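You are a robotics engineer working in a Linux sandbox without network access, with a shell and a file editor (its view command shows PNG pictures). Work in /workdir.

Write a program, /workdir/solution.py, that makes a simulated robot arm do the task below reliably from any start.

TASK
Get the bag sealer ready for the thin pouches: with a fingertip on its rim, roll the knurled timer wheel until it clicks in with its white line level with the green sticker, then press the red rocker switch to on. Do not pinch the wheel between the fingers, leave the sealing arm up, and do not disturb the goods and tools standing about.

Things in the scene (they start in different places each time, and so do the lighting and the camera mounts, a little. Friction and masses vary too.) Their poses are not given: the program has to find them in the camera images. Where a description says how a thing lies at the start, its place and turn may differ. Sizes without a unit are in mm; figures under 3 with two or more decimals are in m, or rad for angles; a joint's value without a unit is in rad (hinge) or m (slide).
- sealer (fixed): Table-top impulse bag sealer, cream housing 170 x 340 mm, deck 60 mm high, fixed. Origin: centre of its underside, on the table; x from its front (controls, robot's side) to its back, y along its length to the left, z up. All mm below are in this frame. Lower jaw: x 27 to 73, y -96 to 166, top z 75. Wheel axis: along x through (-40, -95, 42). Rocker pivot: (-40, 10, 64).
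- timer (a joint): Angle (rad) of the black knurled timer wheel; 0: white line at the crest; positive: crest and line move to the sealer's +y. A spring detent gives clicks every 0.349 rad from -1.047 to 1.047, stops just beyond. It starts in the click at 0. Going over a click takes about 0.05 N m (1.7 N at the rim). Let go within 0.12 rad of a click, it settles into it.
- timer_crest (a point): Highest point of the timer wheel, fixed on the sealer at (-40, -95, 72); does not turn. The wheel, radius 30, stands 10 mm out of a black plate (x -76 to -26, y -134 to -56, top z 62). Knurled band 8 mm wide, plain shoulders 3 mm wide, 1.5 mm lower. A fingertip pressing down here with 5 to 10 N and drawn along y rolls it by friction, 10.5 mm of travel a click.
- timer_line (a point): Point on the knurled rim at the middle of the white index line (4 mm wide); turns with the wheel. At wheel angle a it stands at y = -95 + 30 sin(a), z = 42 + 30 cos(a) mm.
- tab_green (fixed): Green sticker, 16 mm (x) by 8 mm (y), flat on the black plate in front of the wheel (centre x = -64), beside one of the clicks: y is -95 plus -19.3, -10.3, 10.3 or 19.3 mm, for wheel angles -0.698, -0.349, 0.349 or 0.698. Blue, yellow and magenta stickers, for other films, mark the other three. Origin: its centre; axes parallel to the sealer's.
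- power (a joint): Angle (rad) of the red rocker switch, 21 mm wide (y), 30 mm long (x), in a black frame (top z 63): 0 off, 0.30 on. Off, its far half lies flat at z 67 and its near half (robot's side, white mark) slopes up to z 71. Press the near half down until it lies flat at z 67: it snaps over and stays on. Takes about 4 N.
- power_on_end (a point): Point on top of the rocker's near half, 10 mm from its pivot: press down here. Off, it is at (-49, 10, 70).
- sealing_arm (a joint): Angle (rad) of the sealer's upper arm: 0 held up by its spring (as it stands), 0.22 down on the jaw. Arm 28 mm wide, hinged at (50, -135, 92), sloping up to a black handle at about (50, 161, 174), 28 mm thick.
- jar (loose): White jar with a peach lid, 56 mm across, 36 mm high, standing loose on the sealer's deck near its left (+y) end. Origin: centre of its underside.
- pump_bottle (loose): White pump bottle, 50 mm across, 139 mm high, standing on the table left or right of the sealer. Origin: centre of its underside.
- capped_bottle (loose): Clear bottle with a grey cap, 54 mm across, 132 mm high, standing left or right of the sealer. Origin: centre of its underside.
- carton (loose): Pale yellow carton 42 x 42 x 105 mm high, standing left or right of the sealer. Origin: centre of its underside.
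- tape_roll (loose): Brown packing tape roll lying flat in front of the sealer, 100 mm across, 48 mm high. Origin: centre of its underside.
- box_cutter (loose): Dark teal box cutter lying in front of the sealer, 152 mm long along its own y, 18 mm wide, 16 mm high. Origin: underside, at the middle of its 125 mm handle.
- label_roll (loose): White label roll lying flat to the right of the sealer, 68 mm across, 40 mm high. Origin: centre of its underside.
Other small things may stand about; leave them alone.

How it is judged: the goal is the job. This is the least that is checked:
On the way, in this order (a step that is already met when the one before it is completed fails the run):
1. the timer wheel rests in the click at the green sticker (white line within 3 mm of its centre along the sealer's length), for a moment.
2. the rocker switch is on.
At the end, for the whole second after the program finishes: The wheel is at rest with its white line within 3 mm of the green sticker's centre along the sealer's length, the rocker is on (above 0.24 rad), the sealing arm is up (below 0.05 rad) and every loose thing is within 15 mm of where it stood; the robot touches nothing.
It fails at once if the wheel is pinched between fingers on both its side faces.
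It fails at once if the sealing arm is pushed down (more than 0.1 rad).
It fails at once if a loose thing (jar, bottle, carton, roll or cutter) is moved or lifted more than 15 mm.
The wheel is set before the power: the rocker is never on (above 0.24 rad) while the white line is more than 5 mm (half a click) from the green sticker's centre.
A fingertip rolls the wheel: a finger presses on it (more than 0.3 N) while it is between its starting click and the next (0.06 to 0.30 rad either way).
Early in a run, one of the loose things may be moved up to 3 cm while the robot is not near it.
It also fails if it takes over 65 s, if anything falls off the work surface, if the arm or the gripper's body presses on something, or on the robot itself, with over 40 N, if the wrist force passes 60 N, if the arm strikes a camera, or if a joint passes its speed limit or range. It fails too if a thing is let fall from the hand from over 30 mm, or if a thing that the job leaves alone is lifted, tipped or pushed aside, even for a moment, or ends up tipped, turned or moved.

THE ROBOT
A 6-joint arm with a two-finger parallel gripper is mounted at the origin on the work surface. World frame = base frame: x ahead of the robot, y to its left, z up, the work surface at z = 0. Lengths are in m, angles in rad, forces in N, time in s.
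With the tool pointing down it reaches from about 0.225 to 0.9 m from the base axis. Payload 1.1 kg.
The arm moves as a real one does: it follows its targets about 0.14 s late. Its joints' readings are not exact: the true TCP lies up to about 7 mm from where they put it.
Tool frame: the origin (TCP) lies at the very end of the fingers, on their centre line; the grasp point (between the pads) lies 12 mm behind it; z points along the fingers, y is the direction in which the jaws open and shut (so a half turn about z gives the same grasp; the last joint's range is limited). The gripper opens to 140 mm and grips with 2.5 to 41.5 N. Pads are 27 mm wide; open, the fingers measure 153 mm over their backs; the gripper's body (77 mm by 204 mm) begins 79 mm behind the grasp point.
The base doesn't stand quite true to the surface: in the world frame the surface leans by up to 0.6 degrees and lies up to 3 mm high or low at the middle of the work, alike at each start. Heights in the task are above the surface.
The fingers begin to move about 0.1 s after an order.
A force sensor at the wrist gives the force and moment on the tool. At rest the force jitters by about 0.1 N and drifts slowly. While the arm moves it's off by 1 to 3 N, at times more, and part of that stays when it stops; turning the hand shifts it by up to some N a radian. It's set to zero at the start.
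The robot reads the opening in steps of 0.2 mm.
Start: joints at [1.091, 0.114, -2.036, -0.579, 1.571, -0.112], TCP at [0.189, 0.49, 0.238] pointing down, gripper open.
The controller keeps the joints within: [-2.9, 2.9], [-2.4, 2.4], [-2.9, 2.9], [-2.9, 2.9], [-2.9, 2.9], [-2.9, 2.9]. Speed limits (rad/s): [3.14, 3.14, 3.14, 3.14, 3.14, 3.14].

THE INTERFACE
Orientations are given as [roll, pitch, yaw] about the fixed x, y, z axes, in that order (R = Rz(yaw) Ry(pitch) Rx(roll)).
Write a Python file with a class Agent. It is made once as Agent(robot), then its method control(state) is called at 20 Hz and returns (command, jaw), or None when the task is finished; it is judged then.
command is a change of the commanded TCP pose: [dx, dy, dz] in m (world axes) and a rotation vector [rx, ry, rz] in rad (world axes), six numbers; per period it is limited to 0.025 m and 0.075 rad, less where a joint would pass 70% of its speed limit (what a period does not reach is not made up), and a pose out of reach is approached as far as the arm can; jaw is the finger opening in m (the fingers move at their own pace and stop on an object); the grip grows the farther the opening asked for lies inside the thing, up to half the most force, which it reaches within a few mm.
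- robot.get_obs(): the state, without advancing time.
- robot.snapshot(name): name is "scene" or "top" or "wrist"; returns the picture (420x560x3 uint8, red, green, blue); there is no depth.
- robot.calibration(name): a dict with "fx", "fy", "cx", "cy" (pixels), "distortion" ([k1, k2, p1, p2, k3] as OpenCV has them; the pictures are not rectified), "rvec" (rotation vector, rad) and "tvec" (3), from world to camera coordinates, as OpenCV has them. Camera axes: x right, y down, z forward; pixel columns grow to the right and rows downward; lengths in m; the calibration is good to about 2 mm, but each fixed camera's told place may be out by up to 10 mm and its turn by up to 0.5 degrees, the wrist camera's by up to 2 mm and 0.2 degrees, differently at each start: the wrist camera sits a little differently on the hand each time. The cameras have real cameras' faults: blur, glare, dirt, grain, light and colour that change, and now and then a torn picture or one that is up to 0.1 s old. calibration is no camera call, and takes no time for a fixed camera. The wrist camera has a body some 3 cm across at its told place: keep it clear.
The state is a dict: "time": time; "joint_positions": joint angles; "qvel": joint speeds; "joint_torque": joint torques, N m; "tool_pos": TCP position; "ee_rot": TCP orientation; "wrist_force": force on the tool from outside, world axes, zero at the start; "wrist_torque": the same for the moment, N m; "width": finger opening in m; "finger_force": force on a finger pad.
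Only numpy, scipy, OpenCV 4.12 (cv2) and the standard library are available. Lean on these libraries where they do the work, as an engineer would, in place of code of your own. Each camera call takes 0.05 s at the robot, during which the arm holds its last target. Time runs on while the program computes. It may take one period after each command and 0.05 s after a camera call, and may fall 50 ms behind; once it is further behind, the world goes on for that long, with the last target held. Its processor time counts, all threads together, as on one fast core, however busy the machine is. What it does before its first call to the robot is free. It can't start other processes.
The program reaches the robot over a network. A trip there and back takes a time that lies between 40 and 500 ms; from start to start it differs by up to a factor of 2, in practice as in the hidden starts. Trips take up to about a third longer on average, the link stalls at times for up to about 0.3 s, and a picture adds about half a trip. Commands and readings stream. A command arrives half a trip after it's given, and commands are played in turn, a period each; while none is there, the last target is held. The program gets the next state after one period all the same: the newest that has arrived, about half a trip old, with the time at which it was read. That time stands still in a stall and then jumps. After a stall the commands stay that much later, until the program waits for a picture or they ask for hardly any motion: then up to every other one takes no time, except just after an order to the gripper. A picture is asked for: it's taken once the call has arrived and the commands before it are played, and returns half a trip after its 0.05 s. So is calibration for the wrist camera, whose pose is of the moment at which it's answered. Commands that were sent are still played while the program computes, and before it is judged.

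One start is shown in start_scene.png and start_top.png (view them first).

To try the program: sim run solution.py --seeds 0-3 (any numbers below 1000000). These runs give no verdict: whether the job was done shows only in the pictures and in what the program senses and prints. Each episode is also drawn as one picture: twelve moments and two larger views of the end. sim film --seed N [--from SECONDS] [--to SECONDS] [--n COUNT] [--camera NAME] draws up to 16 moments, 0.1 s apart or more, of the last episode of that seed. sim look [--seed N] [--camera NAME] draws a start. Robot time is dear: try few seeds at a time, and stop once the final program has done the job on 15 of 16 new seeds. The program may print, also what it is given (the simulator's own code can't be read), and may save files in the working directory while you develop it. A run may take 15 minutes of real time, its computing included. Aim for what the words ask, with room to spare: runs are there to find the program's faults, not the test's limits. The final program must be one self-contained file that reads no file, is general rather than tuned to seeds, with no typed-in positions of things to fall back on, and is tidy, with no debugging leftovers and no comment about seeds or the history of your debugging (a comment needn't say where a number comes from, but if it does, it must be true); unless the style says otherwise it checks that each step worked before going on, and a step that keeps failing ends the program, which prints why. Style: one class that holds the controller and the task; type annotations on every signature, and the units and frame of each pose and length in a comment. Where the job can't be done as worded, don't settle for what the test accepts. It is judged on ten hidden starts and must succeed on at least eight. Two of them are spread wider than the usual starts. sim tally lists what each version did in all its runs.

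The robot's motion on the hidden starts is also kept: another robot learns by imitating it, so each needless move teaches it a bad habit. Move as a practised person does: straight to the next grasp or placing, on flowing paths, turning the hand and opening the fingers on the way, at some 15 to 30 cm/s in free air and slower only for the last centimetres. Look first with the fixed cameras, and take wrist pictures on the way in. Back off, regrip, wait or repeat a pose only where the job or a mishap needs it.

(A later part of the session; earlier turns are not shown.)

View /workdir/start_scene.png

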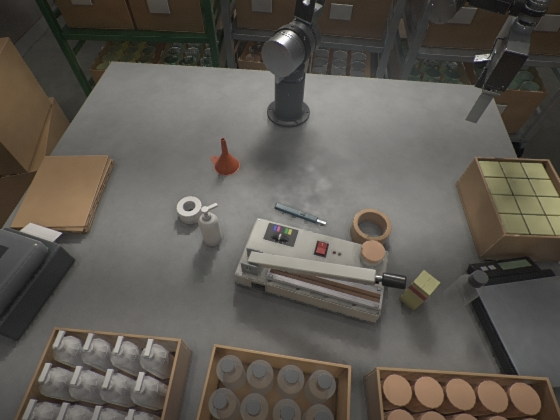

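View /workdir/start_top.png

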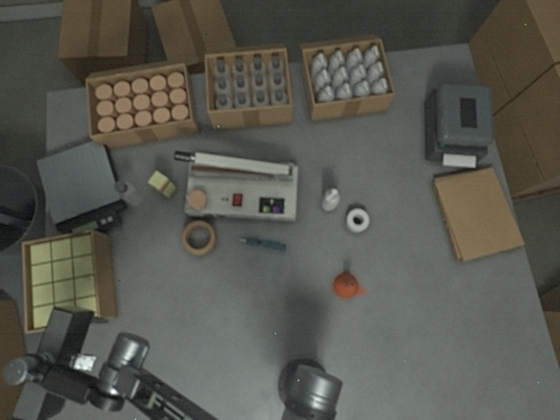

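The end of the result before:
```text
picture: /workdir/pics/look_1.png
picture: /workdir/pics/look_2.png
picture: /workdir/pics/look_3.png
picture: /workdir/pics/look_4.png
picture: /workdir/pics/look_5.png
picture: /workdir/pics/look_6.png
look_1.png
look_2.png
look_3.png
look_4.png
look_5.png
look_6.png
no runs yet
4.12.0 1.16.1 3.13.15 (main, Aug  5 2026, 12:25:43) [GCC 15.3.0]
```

```bash
cd /workdir; python3 -c "
import cv2,numpy as np
I=[cv2.imread(f'pics/look_{i}.png') for i in range(1,7)]
print([i.shape for i in I])
I=[cv2.resize(i,(560,420)) for i in I]
cv2.imwrite('m.png',np.vstack([np.hstack(I[:3]),np.hstack(I[3:])]))"
```

View /workdir/m.png

```text
[(420, 560, 3), (420, 560, 3), (420, 560, 3), (420, 560, 3), (420, 560, 3), (420, 560, 3)]
```

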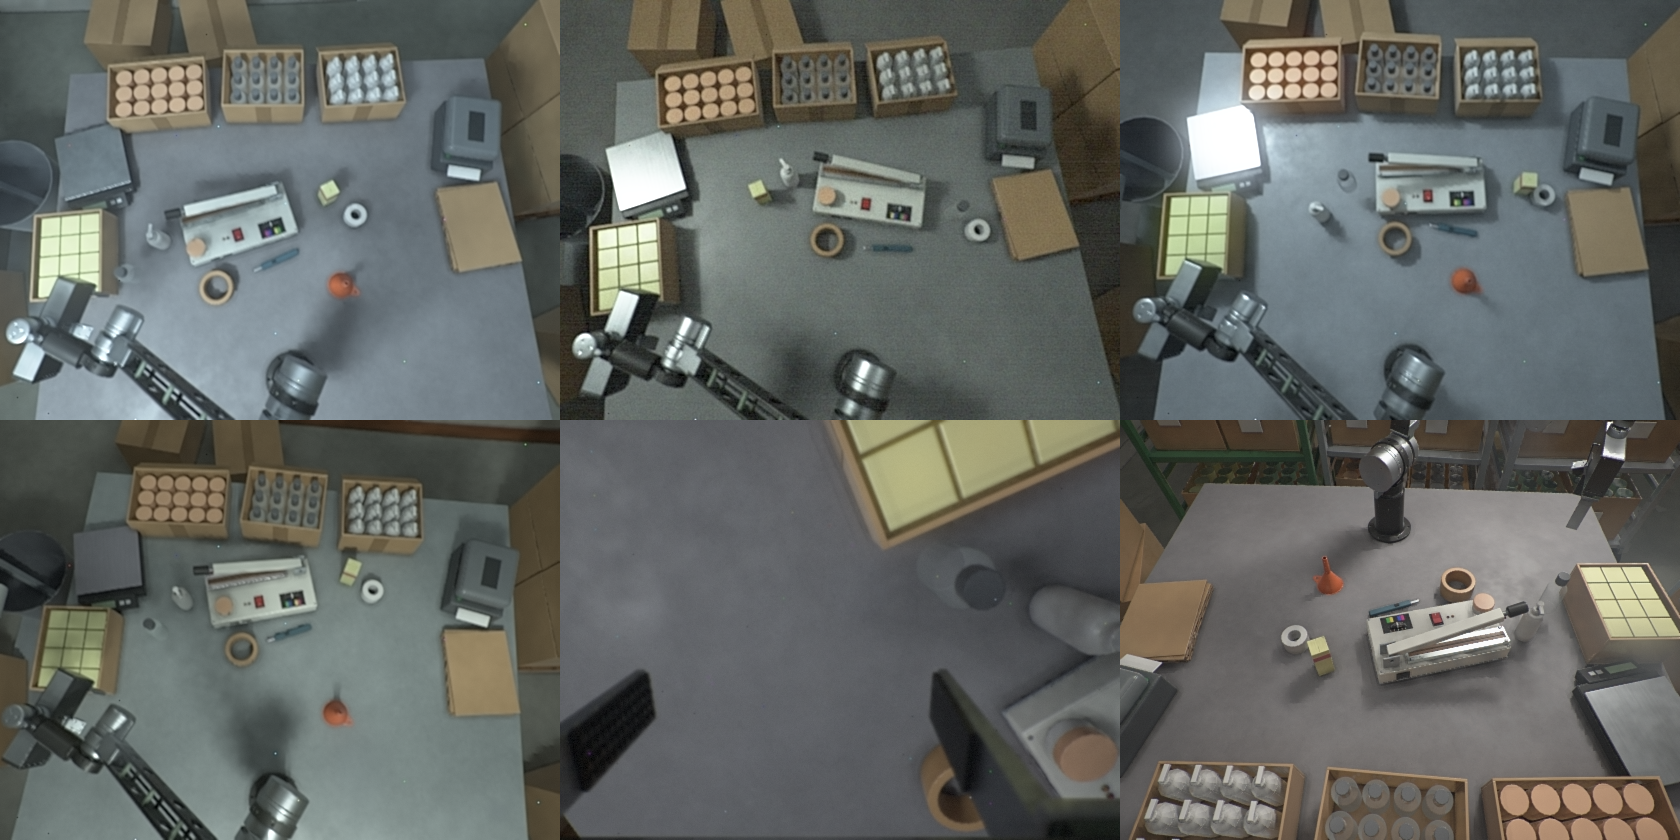

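```bash
mkdir -p /workdir/d; cd /workdir; cat > probe0.py <<'E'
import numpy as np, cv2, pickle, time, os
class Agent:
    def __init__(s, robot):
        s.r=robot; s.k=0; s.d={}
        print(robot.get_obs())
        for n in ('top','scene','wrist'):
            s.d[n]=(robot.snapshot(n),robot.calibration(n),robot.get_obs())
            print(n,s.d[n][1],s.d[n][2]['time'])
    def control(s,st):
        s.k+=1
        if s.k<40:
            if s.k%4==0: print(st['time'],st['width'],st['finger_force'])
            return [0]*6,0.0
        s.d['closed']=(s.r.snapshot('wrist'),s.r.calibration('wrist'),s.r.get_obs())
        n=len([f for f in os.listdir('/workdir/d') if f.startswith('p0')])
        pickle.dump(s.d,open(f'/workdir/d/p0_{n}.pkl','wb'))
        return None
E
sim run probe0.py --seeds 1-2; ls d
```

```text
seed 1: ran (5.27 s)
  peaks (forces smoothed over 0.04 s; joint_speed as a share of its limit): {'wrist_N': 0.02, 'joint_speed': 0.0}
  printed:
    {'time': 0.0, 'joint_positions': array([ 1.09099311,  0.11448436, -2.03697214, -0.5777663 ,  1.57080001,
           -0.11199942]), 'qvel': array([-0.00050981,  0.00042823, -0.00235103, -0.00038877,  0.00272001,
            0.00199974]), 'joint_torque': array([ 1.30286615e-01, -1.29352462e+01,  1.01708754e+01, -2.13837044e+00,
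            7.04306960e-03,  6.30223631e-03]), 'tool_pos': array([0.188406  , 0.48919168, 0.23737365]), 'ee_rot': array([-3.14126556e+00,  2.87532879e-03,  1.20299299e+00]), 'wrist_force': array([0., 0., 0.]), 'wrist_torque': array([0.01133175, 0.00755407, 0.00426993]), 'finger_force': 0.0, 'width': 0.13959}
    top {'fx': 384.58, 'fy': 384.58, 'cx': 279.5, 'cy': 209.5, 'distortion': array([-0.05,  0.06,  0.  ,  0.  ,  0.  ]), 'rvec': array([ 2.04846291, -2.13253894,  0.24237612]), 'tvec': array([0.0466007 , 0.49026926, 1.13016935])} 0.275
    scene {'fx': 344.45250000000004, 'fy': 343.56, 'cx': 272.12375, 'cy': 211.46875, 'distortion': array([-0.05142,  0.05377, -0.00019,  0.00067, -0.01749]), 'rvec': array([ 1.84827579,  1.93718076, -0.57100044]), 'tvec': array([-0.01094621, -0.36618048,  1.18536074])} 0.6417
    wrist {'fx': 378.34999999999997, 'fy': 378.175, 'cx': 280.375, 'cy': 209.85, 'distortion': array([-0.028 ,  0.0185,  0.    ,  0.    ,  0.    ]), 'rvec': array([-2.80103508,  0.52019683,  0.07914845]), 'tvec': array([-0.02335567,  0.46348176,  0.56982802])} 1.2667
    1.4 0.13959 0.0
    1.6167 0.138006 0.0
    1.8167 0.09999 0.0
    2.0167 0.056429999999999994 0.0
    2.2083 0.014651999999999998 0.0
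    2.4167 0.000396 0.0
    2.6083 0.000396 0.0
    2.8167 0.000396 0.0
    3.0 0.000396 0.0
seed 2: ran (4.61 s)
  peaks (forces smoothed over 0.04 s; joint_speed as a share of its limit): {'wrist_N': 0.02, 'joint_speed': 0.0}
  printed:
    {'time': 0.0, 'joint_positions': array([ 1.09099588,  0.11448443, -2.03697082, -0.57776445,  1.57079777,
           -0.11199777]), 'qvel': array([-0.00082404, -0.00114503,  0.00140316,  0.00062527,  0.00149903,
           -0.00205179]), 'joint_torque': array([ 1.28880852e-01, -1.29410567e+01,  1.01673553e+01, -2.13948078e+00,
            3.57066755e-04, -4.58447037e-03]), 'tool_pos': array([0.18840518, 0.4891921 , 0.23737395]), 'ee_rot': array([-3.14126772e+00,  2.87617872e-03,  1.20299411e+00]), 'wrist_force': array([0., 0., 0.]), 'wrist_torque': array([-0.00017396,  0.00164626,  0.00124143]), 'finger_force': 0.0, 'width': 0.13959}
    top {'fx': 384.58, 'fy': 384.58, 'cx': 279.5, 'cy': 209.5, 'distortion': array([-0.05,  0.06,  0.  ,  0.  ,  0.  ]), 'rvec': array([ 1.99453091, -2.20214431,  0.26301065]), 'tvec': array([0.05933878, 0.50184796, 1.13842604])} 0.1917
    scene {'fx': 344.45250000000004, 'fy': 343.56, 'cx': 272.12375, 'cy': 211.46875, 'distortion': array([-0.05142,  0.05377, -0.00019,  0.00067, -0.01749]), 'rvec': array([ 1.79551545,  2.02277307, -0.60458387]), 'tvec': array([ 0.04835178, -0.37466834,  1.21017779])} 0.4583
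    wrist {'fx': 378.34999999999997, 'fy': 378.175, 'cx': 280.375, 'cy': 209.85, 'distortion': array([-0.028 ,  0.0185,  0.    ,  0.    ,  0.    ]), 'rvec': array([-2.80103534,  0.52019719,  0.07914834]), 'tvec': array([-0.02335336,  0.46348315,  0.56982666])} 0.85
    0.9917 0.13959 0.0
    1.2 0.122958 0.0
    1.4 0.079992 0.0
    1.6 0.036432 0.0
    1.8 0.00198 0.0
    1.9917 0.000396 0.0
    2.1917 0.000396 0.0
    2.4 0.000396 0.0
    2.5833 0.000396 0.0
seed 1 drawn, picture: /workdir/pics/film_2_1.png
seed 2 drawn, picture: /workdir/pics/film_2_2.png
2 run
p0_0.pkl
p0_1.pkl
```

```bash
cd /workdir; cat > a0.py <<'E'
import pickle,cv2,numpy as np
from scipy.spatial.transform import Rotation as R
np.set_printoptions(precision=4,suppress=True)
ims=[]
for i in (0,1):
    d=pickle.load(open(f'd/p0_{i}.pkl','rb'))
    for n in d:
        im,c,o=d[n]
        Rc=R.from_rotvec(c['rvec']).as_matrix().T; p=-Rc@c['tvec']
        print(n,p,Rc[:,2])
        if n in('wrist','closed'):
            Rt=R.from_euler('xyz',o['ee_rot']).as_matrix()
            print(Rt.T@(p-o['tool_pos']));print(Rt.T@Rc, R.from_matrix(Rt.T@Rc).as_rotvec())
    ims.append(np.hstack([d['closed'][0][...,::-1],cv2.resize(d['top'][0][140:280,160:347,::-1] if i==0 else d['top'][0][120:260,215:402,::-1],(560,420),interpolation=cv2.INTER_CUBIC)]))
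cv2.imwrite('m.png',np.vstack(ims))
E
python3 a0.py
```

View /workdir/m.png

View /workdir/pics/film_2_1.png

```text
top [0.2249 0.0378 1.2245] [ 0.234  -0.0236 -0.972 ]
scene [0.9686 0.0771 0.8143] [-0.5371 -0.0733 -0.8403]
wrist [0.2412 0.5606 0.4094] [-0.1059 -0.2726 -0.9563]
[ 0.0852  0.0235 -0.1722]
[[ 0.0004 -0.9571 -0.2897]
 [ 1.      0.0006 -0.0005]
 [ 0.0006 -0.2897  0.9571]] [-0.2302 -0.2311  1.558 ]
closed [0.2412 0.5606 0.4094] [-0.1059 -0.2726 -0.9563]
[ 0.0852  0.0235 -0.1722]
[[ 0.0004 -0.9571 -0.2897]
 [ 1.      0.0006 -0.0005]
 [ 0.0006 -0.2897  0.9571]] [-0.2302 -0.2311  1.558 ]
top [0.2101 0.0228 1.2146] [ 0.2369  0.0034 -0.9715]
scene [0.9553 0.0474 0.7902] [-0.5484 -0.018  -0.836 ]
wrist [0.2412 0.5606 0.4094] [-0.1059 -0.2726 -0.9563]
[ 0.0852  0.0235 -0.1722]
[[ 0.0004 -0.9571 -0.2897]
 [ 1.      0.0006 -0.0005]
 [ 0.0006 -0.2897  0.9571]] [-0.2302 -0.2311  1.558 ]
closed [0.2412 0.5606 0.4094] [-0.1059 -0.2726 -0.9563]
[ 0.0852  0.0235 -0.1722]
[[ 0.0004 -0.9571 -0.2897]
 [ 1.      0.0006 -0.0005]
 [ 0.0006 -0.2897  0.9571]] [-0.2302 -0.2311  1.558 ]
```

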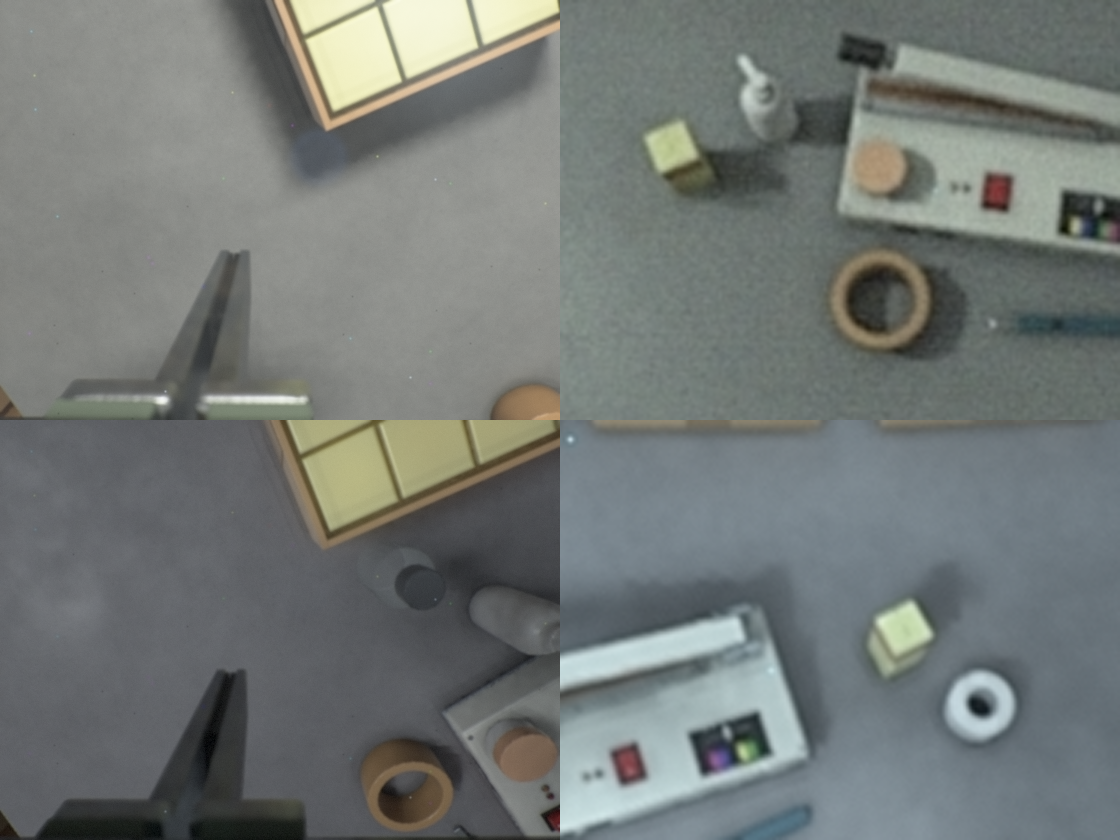

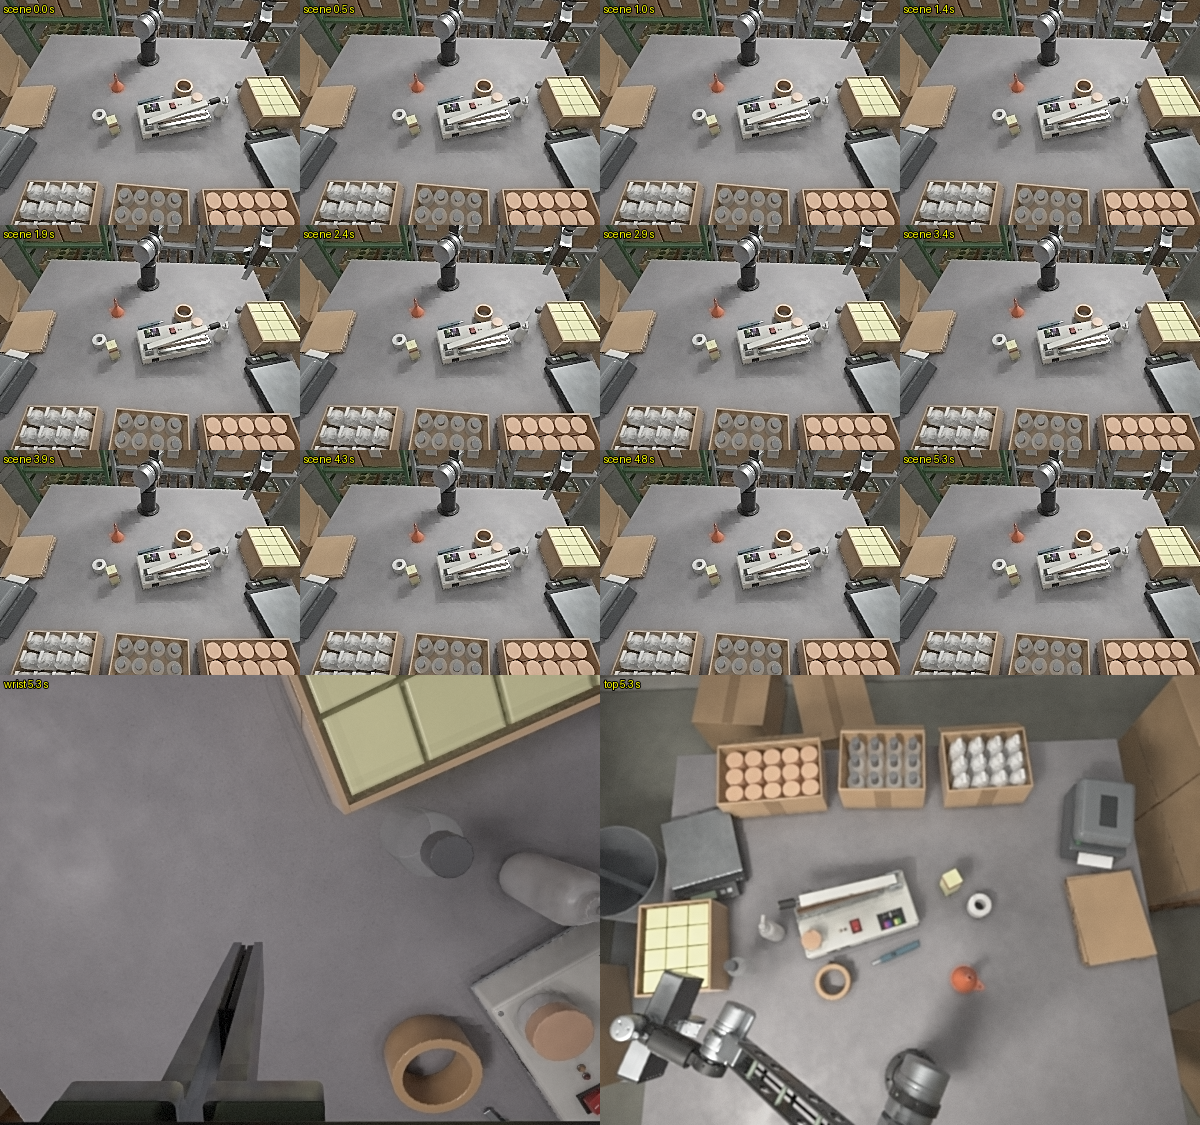

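```bash
cd /workdir; cat > coarse.py <<'E'
import numpy as np, cv2
def project(cal,pts):
    K=np.array([[cal['fx'],0,cal['cx']],[0,cal['fy'],cal['cy']],[0,0,1.]])
    return cv2.projectPoints(np.asarray(pts,float).reshape(-1,3),np.asarray(cal['rvec'],float),np.asarray(cal['tvec'],float),K,np.asarray(cal['distortion'],float))[0].reshape(-1,2)
STEP=0.003
def feats(rgb):
    l=np.log(rgb.astype(np.float32)+12)
    return np.dstack([l.mean(2), 2*(l[...,0]-0.5*(l[...,1]+l[...,2]))])
def coarse(im,cal):
    xs=np.arange(0.2,0.9,STEP); ys=np.arange(-0.5,0.5,STEP)
    X,Y=np.meshgrid(xs[::8],ys[::8],indexing='ij')
    X,Y=np.meshgrid(xs,ys,indexing='ij')
    uv=project(cal,np.stack([X,Y,np.full_like(X,0.063)],-1)).reshape(*X.shape,2).astype(np.float32)
    o=feats(cv2.remap(im,uv,None,cv2.INTER_LINEAR))
    res=[]
    n=32
    g=np.arange(-n,n+1)*STEP
    gx,gy=np.meshgrid(g,g,indexing='ij')
    e=[]
    for yaw in np.radians(np.arange(-60,61,3)):
        c,s=np.cos(yaw),np.sin(yaw)
        x=c*gx+s*gy-0.045; y=-s*gx+c*gy-0.055
        box=lambda a,b,c_,d:(x>a)&(x<b)&(y>c_)&(y<d)
        m=box(-0.084,-0.010,-0.148,0.040)
        t=np.full((2*n+1,2*n+1,3),(170,170,160),np.float32)
        t[box(-0.076,-0.026,-0.134,-0.056)]=40
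        t[box(-0.059,-0.021,-0.004,0.024)]=40
        t[box(-0.055,-0.025,-0.0005,0.0205)]=(140,40,40)
        m&=~box(-0.072,-0.056,-0.119,-0.071)
        t=feats(cv2.GaussianBlur(t,(0,0),0.9))
        r=cv2.matchTemplate(o,t,cv2.TM_CCOEFF_NORMED,mask=m.astype(np.float32))
        r=np.nan_to_num(r,posinf=0,neginf=0)
        _,v,_,(j,i)=cv2.minMaxLoc(r)
        p=np.array([xs[i+n],ys[j+n]])+np.array([[c,-s],[s,c]])@[0.045,0.055]
        res.append((v,p[0],p[1],yaw))
    res.sort(reverse=True)
    b=res[0]
    sec=max([r[0] for r in res if np.hypot(r[1]-b[1],r[2]-b[2])>0.05],default=0)
    return b,sec
if __name__=='__main__':
    import pickle,time
    for i in (0,1):
        d=pickle.load(open(f'd/p0_{i}.pkl','rb'))
        t=time.process_time();print(coarse(*d['top'][:2]),time.process_time()-t)
    for f in ['start_top.png']+[f'pics/look_{i}.png' for i in range(1,5)]:
        print(coarse(cv2.imread(f)[...,::-1].copy(),d['top'][1]))
E
python3 coarse.py
```

```text
((0.9351961016654968, np.float64(0.551701709663647), np.float64(-0.09252093658371435), np.float64(-0.2617993877991494)), 0) 0.8571456670000002
((0.9317678213119507, np.float64(0.4602316147023697), np.float64(0.15877277747551272), np.float64(0.2617993877991494)), 0) 0.8103830770000002
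((0.9121213555335999, np.float64(0.5655025507712936), np.float64(0.14399492339821116), np.float64(-0.10471975511965978)), 0)
((0.9314594864845276, np.float64(0.4602316147023697), np.float64(0.15877277747551272), np.float64(0.2617993877991494)), 0)
((0.9379085898399353, np.float64(0.5434517850279983), np.float64(-0.07155790804643952), np.float64(-0.20943951023931956)), 0)
((0.8940978050231934, np.float64(0.574816806657318), np.float64(-0.07543049361943058), np.float64(-0.05235987755982989)), 0)
((0.908531665802002, np.float64(0.6258420797495688), np.float64(0.08636240965954343), np.float64(0.15707963267948966)), 0.46709972620010376)
```

```bash
cd /workdir; python3 - <<'E'
s=open('coarse.py').read().split("if __name__")[0]
s+='''
import pickle
from scipy.spatial.transform import Rotation as R
class Agent:
    def __init__(s,robot):
        s.r=robot; s.d={'pics':[],'log':[]}; s.g=s.run(); s.st=robot.get_obs()
        s.p=np.array(s.st['tool_pos']); s.R=R.from_euler('xyz',s.st['ee_rot'])
    def control(s,st):
        s.st=st; s.d['log'].append((dict(st),s.p.copy()))
        c=next(s.g,None)
        if c is None:
            pickle.dump(s.d,open('/workdir/d/p1_%04d.pkl'%(abs(s.d['top'][1]['tvec'][0])*1e6%10000),'wb')); return None
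        return c,0.0
    def move(s,p,Rt,T):
        p0=s.p.copy(); rv=(Rt*s.R.inv()).as_rotvec(); n=int(T*20); u0=0
        for k in range(1,n+1):
            t=k/n; u=t**3*(10-15*t+6*t*t); d=(p-p0)*(u-u0); s.p=s.p+d
            yield np.r_[d,rv*(u-u0)]; u0=u
        s.R=Rt
    def wait(s,n):
        for _ in range(n): yield np.zeros(6)
    def pic(s):
        im=s.r.snapshot('wrist'); o1=s.r.get_obs(); c=s.r.calibration('wrist'); s.d['pics'].append((im,c,s.r.get_obs(),o1))
    def run(s):
        s.d['top']=(s.r.snapshot('top'),s.r.calibration('top'))
        (v,x,y,yaw),_=coarse(*s.d['top']); print(v,x,y,yaw); s.d['coarse']=(x,y,yaw)
        Rz=R.from_euler('z',yaw); W=lambda q:Rz.apply(np.array(q)/1e3)+[x,y,0]
        Rt=R.from_euler('xyz',[np.pi,0,yaw])
        yield from s.move(W([-70,-45,200]),Rt,3)
        for q in ([-70,-45,200],[-70,-45,130],[-75,-90,110],[-58,10,100]):
            yield from s.move(W(q),Rt,0.8)
            yield from s.wait(8)
            s.pic(); print(s.st['time'],s.r.get_obs()['tool_pos']-s.p,s.r.get_obs()['wrist_force'])
'''
open('probe1.py','w').write(s)
E
sim run probe1.py --seeds 2-4; ls d
python3 -c "
import pickle,glob,cv2,numpy as np
rows=[np.hstack([p[0][...,::-1] for p in pickle.load(open(f,'rb'))['pics'][1:]]) for f in sorted(glob.glob('d/p1_*'))]
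cv2.imwrite('m.png',np.vstack(rows))"
```

View /workdir/m.png

```text
seed 2: ran (11.79 s, 0.74 s of it while the program computed)
  peaks (forces smoothed over 0.04 s; joint_speed as a share of its limit): {'wrist_N': 0.76, 'joint_speed': 0.35}
  printed:
    0.9351961016654968 0.551701709663647 -0.09252093658371435 -0.2617993877991494
    5.1333 [0.00034703 0.00067327 0.00108315] [-0.06914995 -0.30662001  0.03384346]
    6.7583 [0.00044208 0.00063589 0.00133974] [-0.36717217 -0.14541495  0.20893306]
    8.3667 [0.00036209 0.0007923  0.00113425] [-0.29517698 -0.09207907 -0.10167689]
    9.9833 [0.00033287 0.00050012 0.0011976 ] [-0.35538153 -0.22225218 -0.07657043]
seed 3: ran (12.57 s, 0.81 s of it while the program computed)
  peaks (forces smoothed over 0.04 s; joint_speed as a share of its limit): {'wrist_N': 0.83, 'joint_speed': 0.34}
  printed:
    0.8981446027755737 0.5630598514705942 -0.06472025755756564 0.05235987755982989
    5.2333 [0.00035175 0.00067577 0.00108653] [-0.03174253 -0.28798581 -0.16662612]
    7.0333 [0.00041899 0.00065369 0.00132353] [-0.1241802  -0.23396365 -0.19674653]
    8.7833 [0.00041124 0.0007586  0.00122105] [-0.15219912 -0.04581233 -0.133092  ]
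    10.5167 [0.0003529  0.00062581 0.00109452] [ 0.01191416 -0.19632609 -0.16786234]
seed 4: ran (12.58 s, 0.76 s of it while the program computed)
  peaks (forces smoothed over 0.04 s; joint_speed as a share of its limit): {'wrist_N': 0.84, 'joint_speed': 0.25}
  printed:
    0.9115744233131409 0.6192316147023698 0.10177277747551267 0.2617993877991494
    5.2083 [0.00034667 0.00068191 0.00108245] [ 0.02295096  0.20672199 -0.09218272]
    7.0333 [0.0003914  0.00067778 0.00121512] [0.19228771 0.41365268 0.10651808]
    8.8083 [0.00035644 0.00075897 0.00117367] [-0.02521345  0.14958221 -0.04091486]
    10.6083 [0.0003631  0.00056078 0.00112925] [ 0.09017761  0.14931899 -0.01366149]
seed 2 drawn, picture: /workdir/pics/film_5_2.png
seed 3 drawn, picture: /workdir/pics/film_5_3.png
seed 4 drawn, picture: /workdir/pics/film_5_4.png
3 run
p0_0.pkl
p0_1.pkl
p1_0039.pkl
p1_2832.pkl
p1_9338.pkl
```

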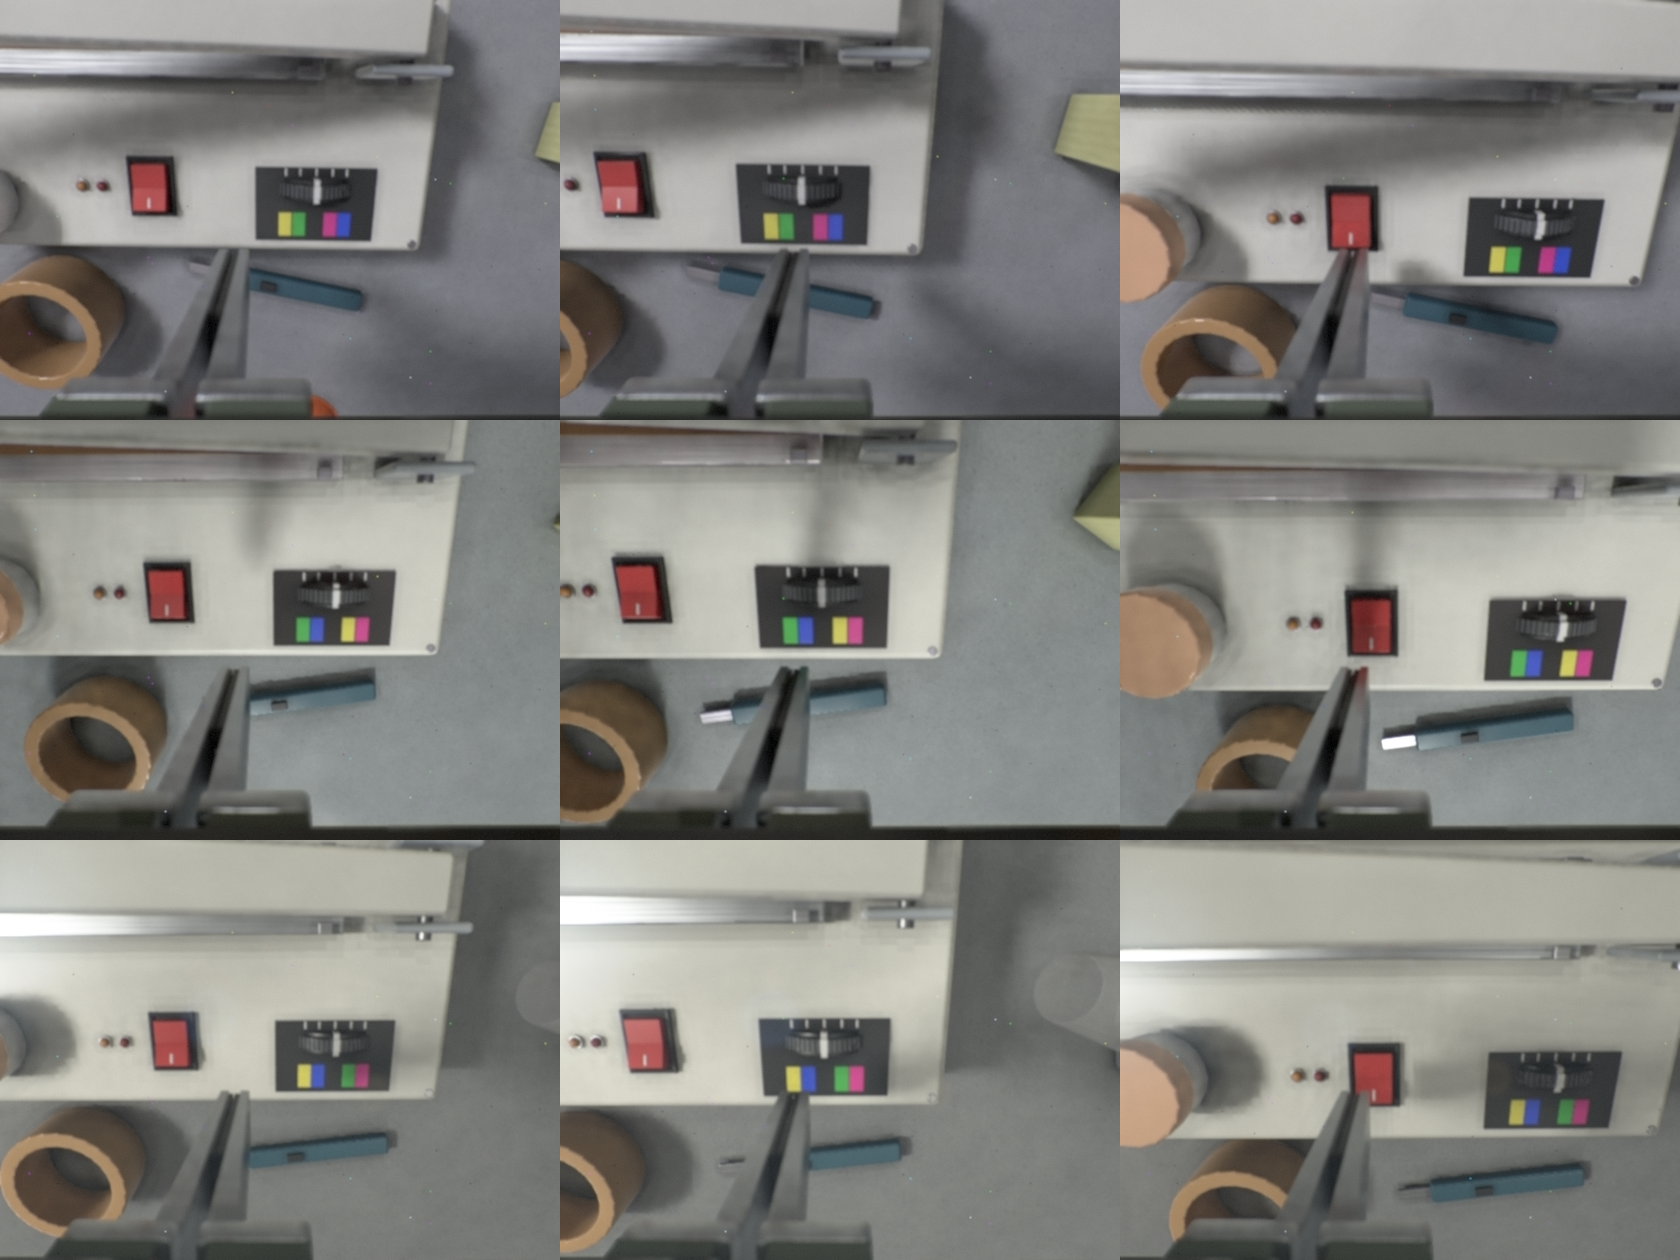

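```bash
cd /workdir; cat > fine.py <<'E'
import numpy as np, cv2, pickle, glob
from scipy.optimize import least_squares
from scipy.ndimage import map_coordinates, gaussian_filter1d
from scipy.spatial.transform import Rotation as R
np.set_printoptions(precision=2,suppress=True,linewidth=160)
def project(cal,pts):
    c=pts@R.from_rotvec(cal['rvec']).as_matrix().T+cal['tvec']
    u=c[...,:2]/c[...,2:]; r=(u**2).sum(-1,keepdims=True); k=cal['distortion']
    return u*(1+r*(k[0]+r*(k[1]+r*k[4])))*[cal['fx'],cal['fy']]+[cal['cx'],cal['cy']]
def W(p,q): return np.asarray(q)*1e-3@R.from_euler('z',p[3]).as_matrix().T+p[:3]
def ortho(im,cal,p,z,box,s):
    X,Y=np.meshgrid(np.arange(box[1],box[0],-s),np.arange(box[3],box[2],-s),indexing='ij')
    return cv2.remap(im,project(cal,W(p,np.stack([X,Y,X*0+z],-1))).astype(np.float32),None,cv2.INTER_CUBIC)
BOX=[(-76,-26,-134,-56,62),(-59,-21,-4.5,24.5,63)]
def fit(im,cal,p,BOX=BOX,verbose=False):
    g=im.astype(np.float32).max(2)
    g=im.astype(np.float32)[...,1]
    cam=-R.from_rotvec(cal['rvec']).as_matrix().T@cal['tvec']
    p=np.r_[p,0]
    for reach in (12,4,2.5):
        cs=R.from_euler('z',-p[3]).apply(cam-p[:3])*1e3
        P=[];N=[];E=[]
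        for bi,(x0,x1,y0,y1,z) in enumerate(BOX):
            c=np.array([[x0,y0],[x1,y0],[x1,y1],[x0,y1],[x0,y0]],float)
            for ei,(a,b) in enumerate(zip(c,c[1:])):
                L=np.linalg.norm(b-a);t=(b-a)/L;n=np.array([t[1],-t[0]])
                for s in np.arange(3,L-2.9,2):
                    q=a+s*t; P.append([*q,60 if (cs[:2]-q)@n>0 else z]);N.append([*n,0]);E.append(bi*4+ei)
        P=np.array(P);N=np.array(N);E=np.array(E)
        o=np.arange(-reach-1,reach+1.01,0.2)
        uv=project(cal,W(p,P[:,None]+o[None,:,None]*N[:,None]))
        pr=map_coordinates(g,[uv[...,1],uv[...,0]],order=1,mode='nearest')
        d=gaussian_filter1d(pr,2.5,axis=1,order=1)
        k=np.clip(d.argmax(1),1,len(o)-2);i=np.arange(len(k))
        a,b,c=d[i,k-1],d[i,k],d[i,k+1]
        off=o[k]+0.2*np.clip(0.5*(a-c)/np.minimum(a-2*b+c,-1e-6),-1,1)
        hit=project(cal,W(p,P+off[:,None]*N))
        T=np.cross(N,[0,0,1]); t=project(cal,W(p,P+T))-project(cal,W(p,P)); t/=np.linalg.norm(t,axis=1)[:,None]
        nn=np.c_[-t[:,1],t[:,0]]; nn*=np.sign(((project(cal,W(p,P+N))-project(cal,W(p,P)))*nn).sum(1))[:,None]
        f=lambda q:((project(cal,W(q,P))-hit)*nn).sum(1)+q[4]
        s=least_squares(f,p,loss='cauchy',f_scale=reach/6,x_scale=[1e-3,1e-3,1e-3,1e-2,1]);p=s.x
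    if verbose: print('   edges',np.array([np.median(s.fun[E==e]) for e in range(E.max()+1)]),'inl %.2f'%(abs(s.fun)<1).mean(),'bias %.2f'%p[4])
    return p[:4]
if __name__=='__main__':
    rows=[]
    for f in sorted(glob.glob('d/p1_*')):
        d=pickle.load(open(f,'rb'));x,y,yaw=d['coarse'];print(f,x,y,yaw);row=[]
        for im,c,o,o1 in d['pics']:
            p=fit(im,c,np.array([x,y,0,yaw]),verbose=True)
            print(W(p,[-40,-95,72])*1e3,np.degrees(p[3]))
            row.append(ortho(im,c,p,63,(-90,-10,-140,40),0.2)[...,::-1])
            Rc=R.from_rotvec(c['rvec']).as_matrix().T; Rt=R.from_euler('xyz',o['ee_rot']).as_matrix()
            print('   mount',Rt.T@(-Rc@c['tvec']-o['tool_pos'])*1e3, np.degrees(o['ee_rot']))
        rows.append(np.hstack([row[1],row[3]]))
    cv2.imwrite('m.png',np.vstack(rows))
E
python3 fine.py
```

View /workdir/m.png

```text
d/p1_0039.pkl 0.5630598514705942 -0.06472025755756564 0.05235987755982989
   edges [-0.04  0.35 -0.03  0.23 -0.2  -0.21 -0.86 -1.06] inl 0.93 bias -0.41
[ 526.46 -156.63   76.4 ] 1.996935018912743
   mount [  85.15   23.54 -172.24] [179.98  -0.16   3.  ]
   edges [-0.05  0.25 -0.03  0.16 -2.5  -0.29 -0.04 -2.2 ] inl 0.84 bias -1.03
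[ 526.89 -156.78   78.82] 1.9118770218237036
   mount [  85.16   23.54 -172.24] [179.97  -0.18   3.  ]
   edges [-0.11  0.08 -0.07  0.15 -4.95 -2.44 -0.04 -0.61] inl 0.85 bias -1.22
[ 527.49 -157.52   79.74] 2.5026938691992036
   mount [  85.15   23.54 -172.24] [179.98  -0.17   3.01]
   edges [-0.06  0.36 -0.06  0.21 -0.09 -0.23 -2.29 -1.42] inl 0.86 bias -0.58
[ 525.75 -157.38   75.61] 1.8973045038290817
   mount [  85.15   23.59 -172.24] [179.98  -0.16   2.99]
d/p1_2832.pkl 0.6192316147023698 0.10177277747551267 0.2617993877991494
   edges [ 0.29 -0.19  0.67 -0.12  0.1  -0.11  0.02 -0.32] inl 0.97 bias -0.03
[615.93  -3.87  75.64] 15.354947206650259
   mount [  85.15   23.54 -172.24] [179.98  -0.16  15.  ]
   edges [ 0.16 -0.01  0.55 -0.   -0.12 -0.11 -0.27 -1.2 ] inl 0.92 bias -0.19
[615.78  -4.31  75.58] 15.083241071945833
   mount [  85.15   23.54 -172.24] [179.98  -0.17  15.  ]
   edges [ 0.14  0.07  0.71  0.02 -0.13 -0.09 -0.31 -1.64] inl 0.88 bias -0.35
[616.44  -4.52  76.77] 15.027216318489051
   mount [  85.15   23.54 -172.24] [179.98  -0.17  15.01]
   edges [ 0.17 -0.1   0.26 -0.01 -0.02 -0.17 -1.57 -1.21] inl 0.76 bias -0.38
[615.66  -4.78  75.23] 15.007938915598974
   mount [  85.15   23.54 -172.24] [179.98  -0.16  14.99]
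d/p1_9338.pkl 0.551701709663647 -0.09252093658371435 -0.2617993877991494
   edges [-0.05  0.38 -0.03  0.19 -0.36 -0.17 -0.89 -1.33] inl 0.89 bias -0.38
[ 476.7  -178.69   74.66] -14.98105179793602
   mount [  85.15   23.54 -172.24] [179.98  -0.16 -15.  ]
   edges [-0.02  0.23 -0.02  0.1  -1.94 -0.23 -0.09 -2.19] inl 0.84 bias -0.92
[ 477.18 -178.72   76.96] -15.023600429105965
   mount [  85.15   23.53 -172.24] [179.98  -0.19 -15.  ]
   edges [-0.01  0.12 -0.07  1.68 -0.27 -1.23 -3.58 -0.08] inl 0.60 bias 0.70
[ 475.2  -178.5    71.29] -14.963230241233447
   mount [  85.15   23.54 -172.24] [179.98  -0.16 -14.99]
   edges [-0.04  0.19 -0.04  0.07 -0.24 -0.09 -2.13 -2.06] inl 0.81 bias -0.47
[ 475.94 -178.94   74.27] -14.955737728776482
   mount [  85.16   23.53 -172.24] [179.98  -0.17 -15.02]
```

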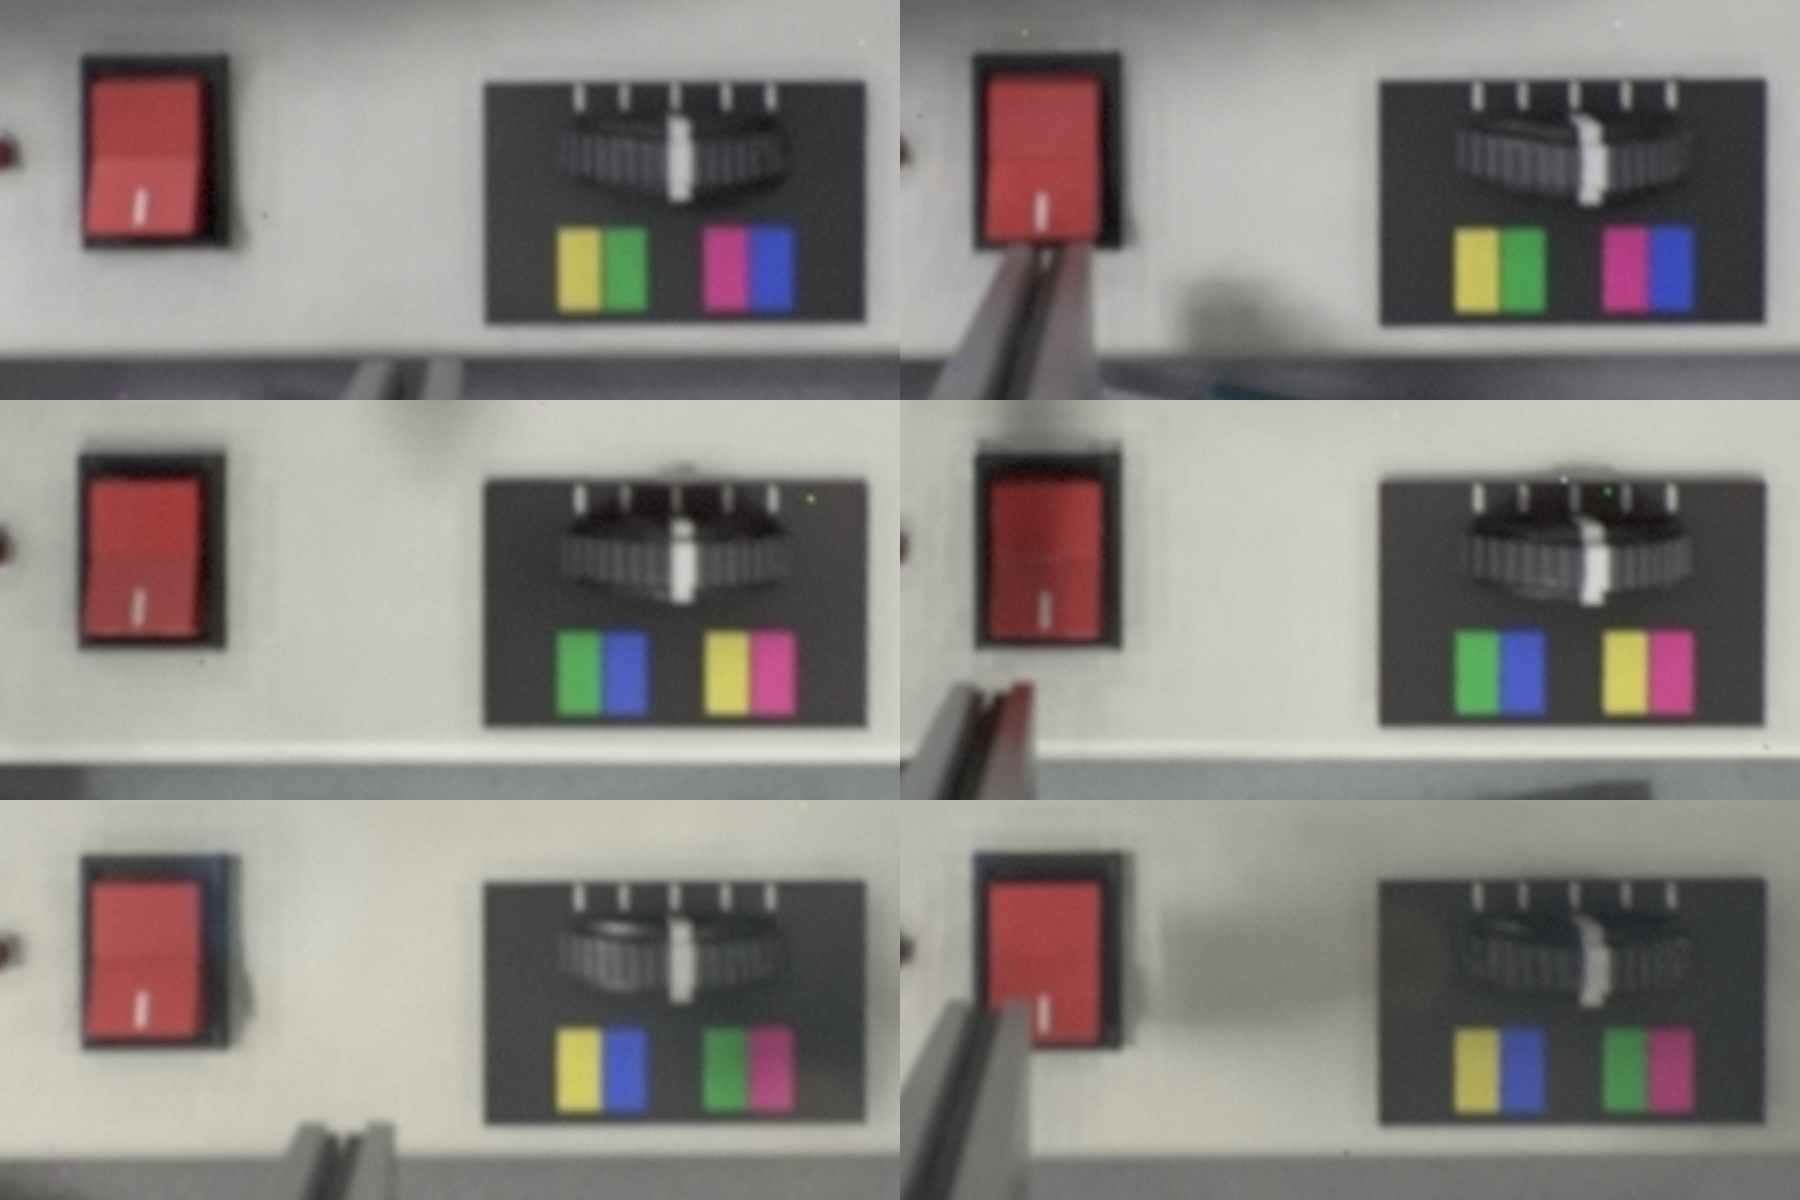

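```bash
cd /workdir; cat > a1.py <<'E'
from fine import *
for hx,hy in ((18,13.5),(18.5,13.5),(18,13),(18.5,14)):
  print('=====',hx,hy)
  B=[BOX[0],(-40-hx,-40+hx,10-hy,10+hy,63)]
  for f in sorted(glob.glob('d/p1_*')):
    d=pickle.load(open(f,'rb'));x,y,yaw=d['coarse']
    for im,c,o,o1 in d['pics']:
        p=fit(im,c,np.array([x,y,0,yaw]),B)
        print(W(p,[-40,-95,72])*1e3,'%.2f'%np.degrees(p[3]),end='')
        p=fit(im,c,p,B,verbose=True)
E
python3 a1.py
```

```text
===== 18 13.5
[ 525.97 -156.94   73.92] 1.51   edges [-0.1   0.45 -0.1   0.25 -0.08 -0.25 -2.99 -2.92] inl 0.84 bias -0.08
[ 525.41 -157.14   73.37] 2.88   edges [-0.38  0.3  -0.24  0.43 -0.41 -4.16 -3.97 -0.22] inl 0.75 bias 0.10
[ 528.27 -157.83   82.43] 2.09   edges [ 0.07  0.02  0.09 -0.03 -9.25 -2.9  -0.09 -3.94] inl 0.79 bias -1.93
[ 524.96 -158.08   73.48] 2.44   edges [-0.43  0.4  -0.29  0.24 -0.12 -3.76 -4.9  -1.08] inl 0.81 bias -0.18
[615.7   -4.21  73.48] 14.94   edges [ 0.16 -0.08  0.68 -0.07 -0.02 -0.24 -1.94 -2.24] inl 0.82 bias 0.27
[615.51  -4.83  73.67] 14.73   edges [ 0.13 -0.02  0.19 -0.07 -0.   -0.57 -3.25 -3.35] inl 0.82 bias 0.08
[616.02  -4.69  74.91] 15.01   edges [ 0.09 -0.06  0.14 -0.03 -0.03 -1.98 -3.67 -3.04] inl 0.73 bias -0.09
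[615.31  -5.67  73.45] 14.97   edges [ 0.04  0.07  0.05  0.02 -0.02 -1.8  -4.54 -2.62] inl 0.69 bias 0.00
[ 476.05 -178.93   72.13] -15.43   edges [-0.07  0.43 -0.13  0.27 -0.14 -0.29 -2.96 -3.05] inl 0.80 bias -0.06
[ 478.05 -178.5    79.64] -14.80   edges [ 0.08  0.05  0.06  0.   -5.39 -2.57 -0.06 -3.45] inl 0.78 bias -1.52
[ 474.51 -178.17   69.58] -14.69   edges [ 0.13  0.09  0.01  2.2  -0.15 -3.22 -0.86 -0.1 ] inl 0.64 bias 1.24
[ 478.36 -177.4    79.12] -14.73   edges [-0.06  0.4  -0.09  0.17 -0.08 -0.3  -4.55 -4.15] inl 0.78 bias -0.00
===== 18.5 13.5
[ 525.92 -156.91   73.79] 1.73   edges [-0.13  0.39 -0.14  0.23 -0.1  -0.2  -3.01 -1.98] inl 0.84 bias -0.10
[ 525.85 -157.27   74.79] 1.69   edges [-0.1   0.63 -0.18  0.36 -0.94 -0.25 -3.76 -2.83] inl 0.76 bias -0.12
[ 526.5  -157.21   76.05] 2.41   edges [-0.34  0.45 -0.25  0.3  -3.22 -2.88 -4.3  -1.12] inl 0.75 bias -0.31
[ 525.22 -158.05   74.05] 1.66   edges [-0.08  0.44 -0.19  0.32 -0.06 -0.27 -4.77 -2.43] inl 0.80 bias -0.15
[615.66  -4.22  73.44] 15.15   edges [ 0.23 -0.02  0.63 -0.05 -0.02 -0.17 -1.96 -1.16] inl 0.82 bias 0.26
[615.48  -4.83  73.61] 14.85   edges [ 0.11 -0.04  0.18 -0.06  0.   -0.19 -3.29 -2.44] inl 0.83 bias 0.08
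[616.1  -4.7  75. ] 14.81   edges [ 0.11 -0.    0.23 -0.06  0.04 -0.35 -3.58 -2.93] inl 0.79 bias -0.06
[615.37  -5.66  73.51] 14.80   edges [ 0.08  0.16  0.09 -0.01 -0.   -0.29 -4.51 -2.41] inl 0.75 bias 0.02
[ 475.99 -178.9    71.97] -15.23   edges [-0.11  0.38 -0.19  0.23 -0.11 -0.17 -3.   -2.25] inl 0.82 bias -0.07
[ 474.13 -179.58   68.1 ] -15.33   edges [-0.17  0.54 -1.03  0.34 -0.13 -0.18  0.11 -2.57] inl 0.75 bias 0.65
[ 474.58 -178.23   69.64] -14.88   edges [ 0.    0.11 -0.05  2.08 -0.14 -2.4  -1.08 -0.03] inl 0.63 bias 1.16
[ 478.43 -177.43   79.11] -15.13   edges [-0.13  0.29 -0.13  0.16 -0.11 -0.14 -4.57 -3.09] inl 0.79 bias -0.04
===== 18 13
[ 525.7  -157.04   72.69] 1.50   edges [-0.12  0.48 -0.14  0.29 -0.08 -0.21 -3.32 -2.79] inl 0.84 bias 0.08
[ 525.15 -157.24   72.4 ] 2.86   edges [-0.46  0.36 -0.28  0.45 -0.45 -3.99 -4.22 -0.18] inl 0.75 bias 0.27
[ 528.29 -157.83   82.52] 2.10   edges [-0.3   1.63 -0.16  0.2  -0.17 -2.55 -0.95 -1.49] inl 0.62 bias 0.92
[ 524.73 -158.41   72.67] 2.39   edges [-0.46  0.6  -0.32  0.24 -0.13 -3.47 -4.9  -0.95] inl 0.82 bias 0.04
[615.55  -4.5   72.29] 14.92   edges [ 0.19 -0.13  0.45 -0.1   0.01 -0.27 -2.86 -2.18] inl 0.82 bias 0.35
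[615.33  -5.02  72.7 ] 14.77   edges [ 0.1   0.03  0.12 -0.03 -0.01 -0.7  -4.   -3.12] inl 0.82 bias 0.27
[615.85  -4.7   74.05] 14.98   edges [ 0.07  0.06  0.1  -0.01 -0.03 -1.82 -4.55 -3.01] inl 0.72 bias 0.13
[615.19  -6.07  72.61] 15.00   edges [ 0.01  0.17  0.04  0.02 -0.02 -1.72 -4.75 -2.46] inl 0.69 bias 0.25
[ 475.71 -179.     70.89] -15.45   edges [-0.09  0.46 -0.17  0.32 -0.14 -0.24 -3.24 -2.88] inl 0.79 bias 0.09
[ 478.46 -178.42   80.86] -14.79   edges [ 0.16 -0.01  0.14 -0.03 -6.23 -2.65 -0.08 -3.57] inl 0.78 bias -1.75
[ 474.22 -178.08   68.79] -14.76   edges [ 0.11  0.08  0.01  2.36 -0.19 -2.99 -1.81 -0.08] inl 0.61 bias 1.46
[ 478.87 -177.06   80.11] -14.70   edges [-0.08  0.46 -0.15  0.22 -0.1  -0.23 -4.54 -3.89] inl 0.78 bias 0.20
===== 18.5 14
[ 526.2 -156.8   75.1] 1.73   edges [-0.1   0.36 -0.09  0.2  -0.12 -0.23 -2.05 -2.04] inl 0.84 bias -0.25
[ 526.11 -157.16   75.8 ] 1.68   edges [-0.09  0.53 -0.12  0.33 -0.98 -0.25 -2.58 -3.01] inl 0.78 bias -0.33
[ 527.93 -157.71   81.29] 2.23   edges [-0.01  0.04  0.    0.06 -7.34 -2.54 -0.04 -2.6 ] inl 0.79 bias -1.66
[ 525.52 -157.71   74.88] 1.67   edges [-0.05  0.38 -0.14  0.27 -0.08 -0.27 -3.8  -2.84] inl 0.80 bias -0.37
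[615.8   -3.78  74.73] 15.21   edges [ 0.15  0.13  1.13  0.07 -0.17 -0.14 -0.44 -0.98] inl 0.82 bias 0.27
[615.66  -4.61  74.61] 14.84   edges [ 0.16 -0.07  0.28 -0.07 -0.02 -0.2  -1.91 -2.59] inl 0.82 bias -0.09
[616.31  -4.67  75.92] 14.78   edges [ 0.15 -0.02  0.35 -0.08  0.02 -0.27 -2.09 -3.17] inl 0.79 bias -0.26
[615.51  -5.25  74.36] 14.76   edges [ 0.11  0.08  0.11 -0.02 -0.02 -0.25 -3.25 -2.71] inl 0.75 bias -0.22
[ 476.34 -178.82   73.26] -15.23   edges [-0.08  0.35 -0.13  0.21 -0.14 -0.17 -2.09 -2.3 ] inl 0.82 bias -0.21
[ 474.56 -179.32   69.17] -15.28   edges [-0.23  0.71 -0.5   0.47 -0.32 -0.14 -3.71 -2.47] inl 0.74 bias 0.64
[ 474.84 -178.31   70.37] -14.80   edges [ 0.05  0.1  -0.04  1.92 -0.19 -2.6  -3.6  -0.06] inl 0.60 bias 0.96
[ 475.56 -179.24   73.48] -15.17   edges [-0.08  0.24 -0.08  0.12 -0.1  -0.16 -3.61 -3.24] inl 0.78 bias -0.24
```

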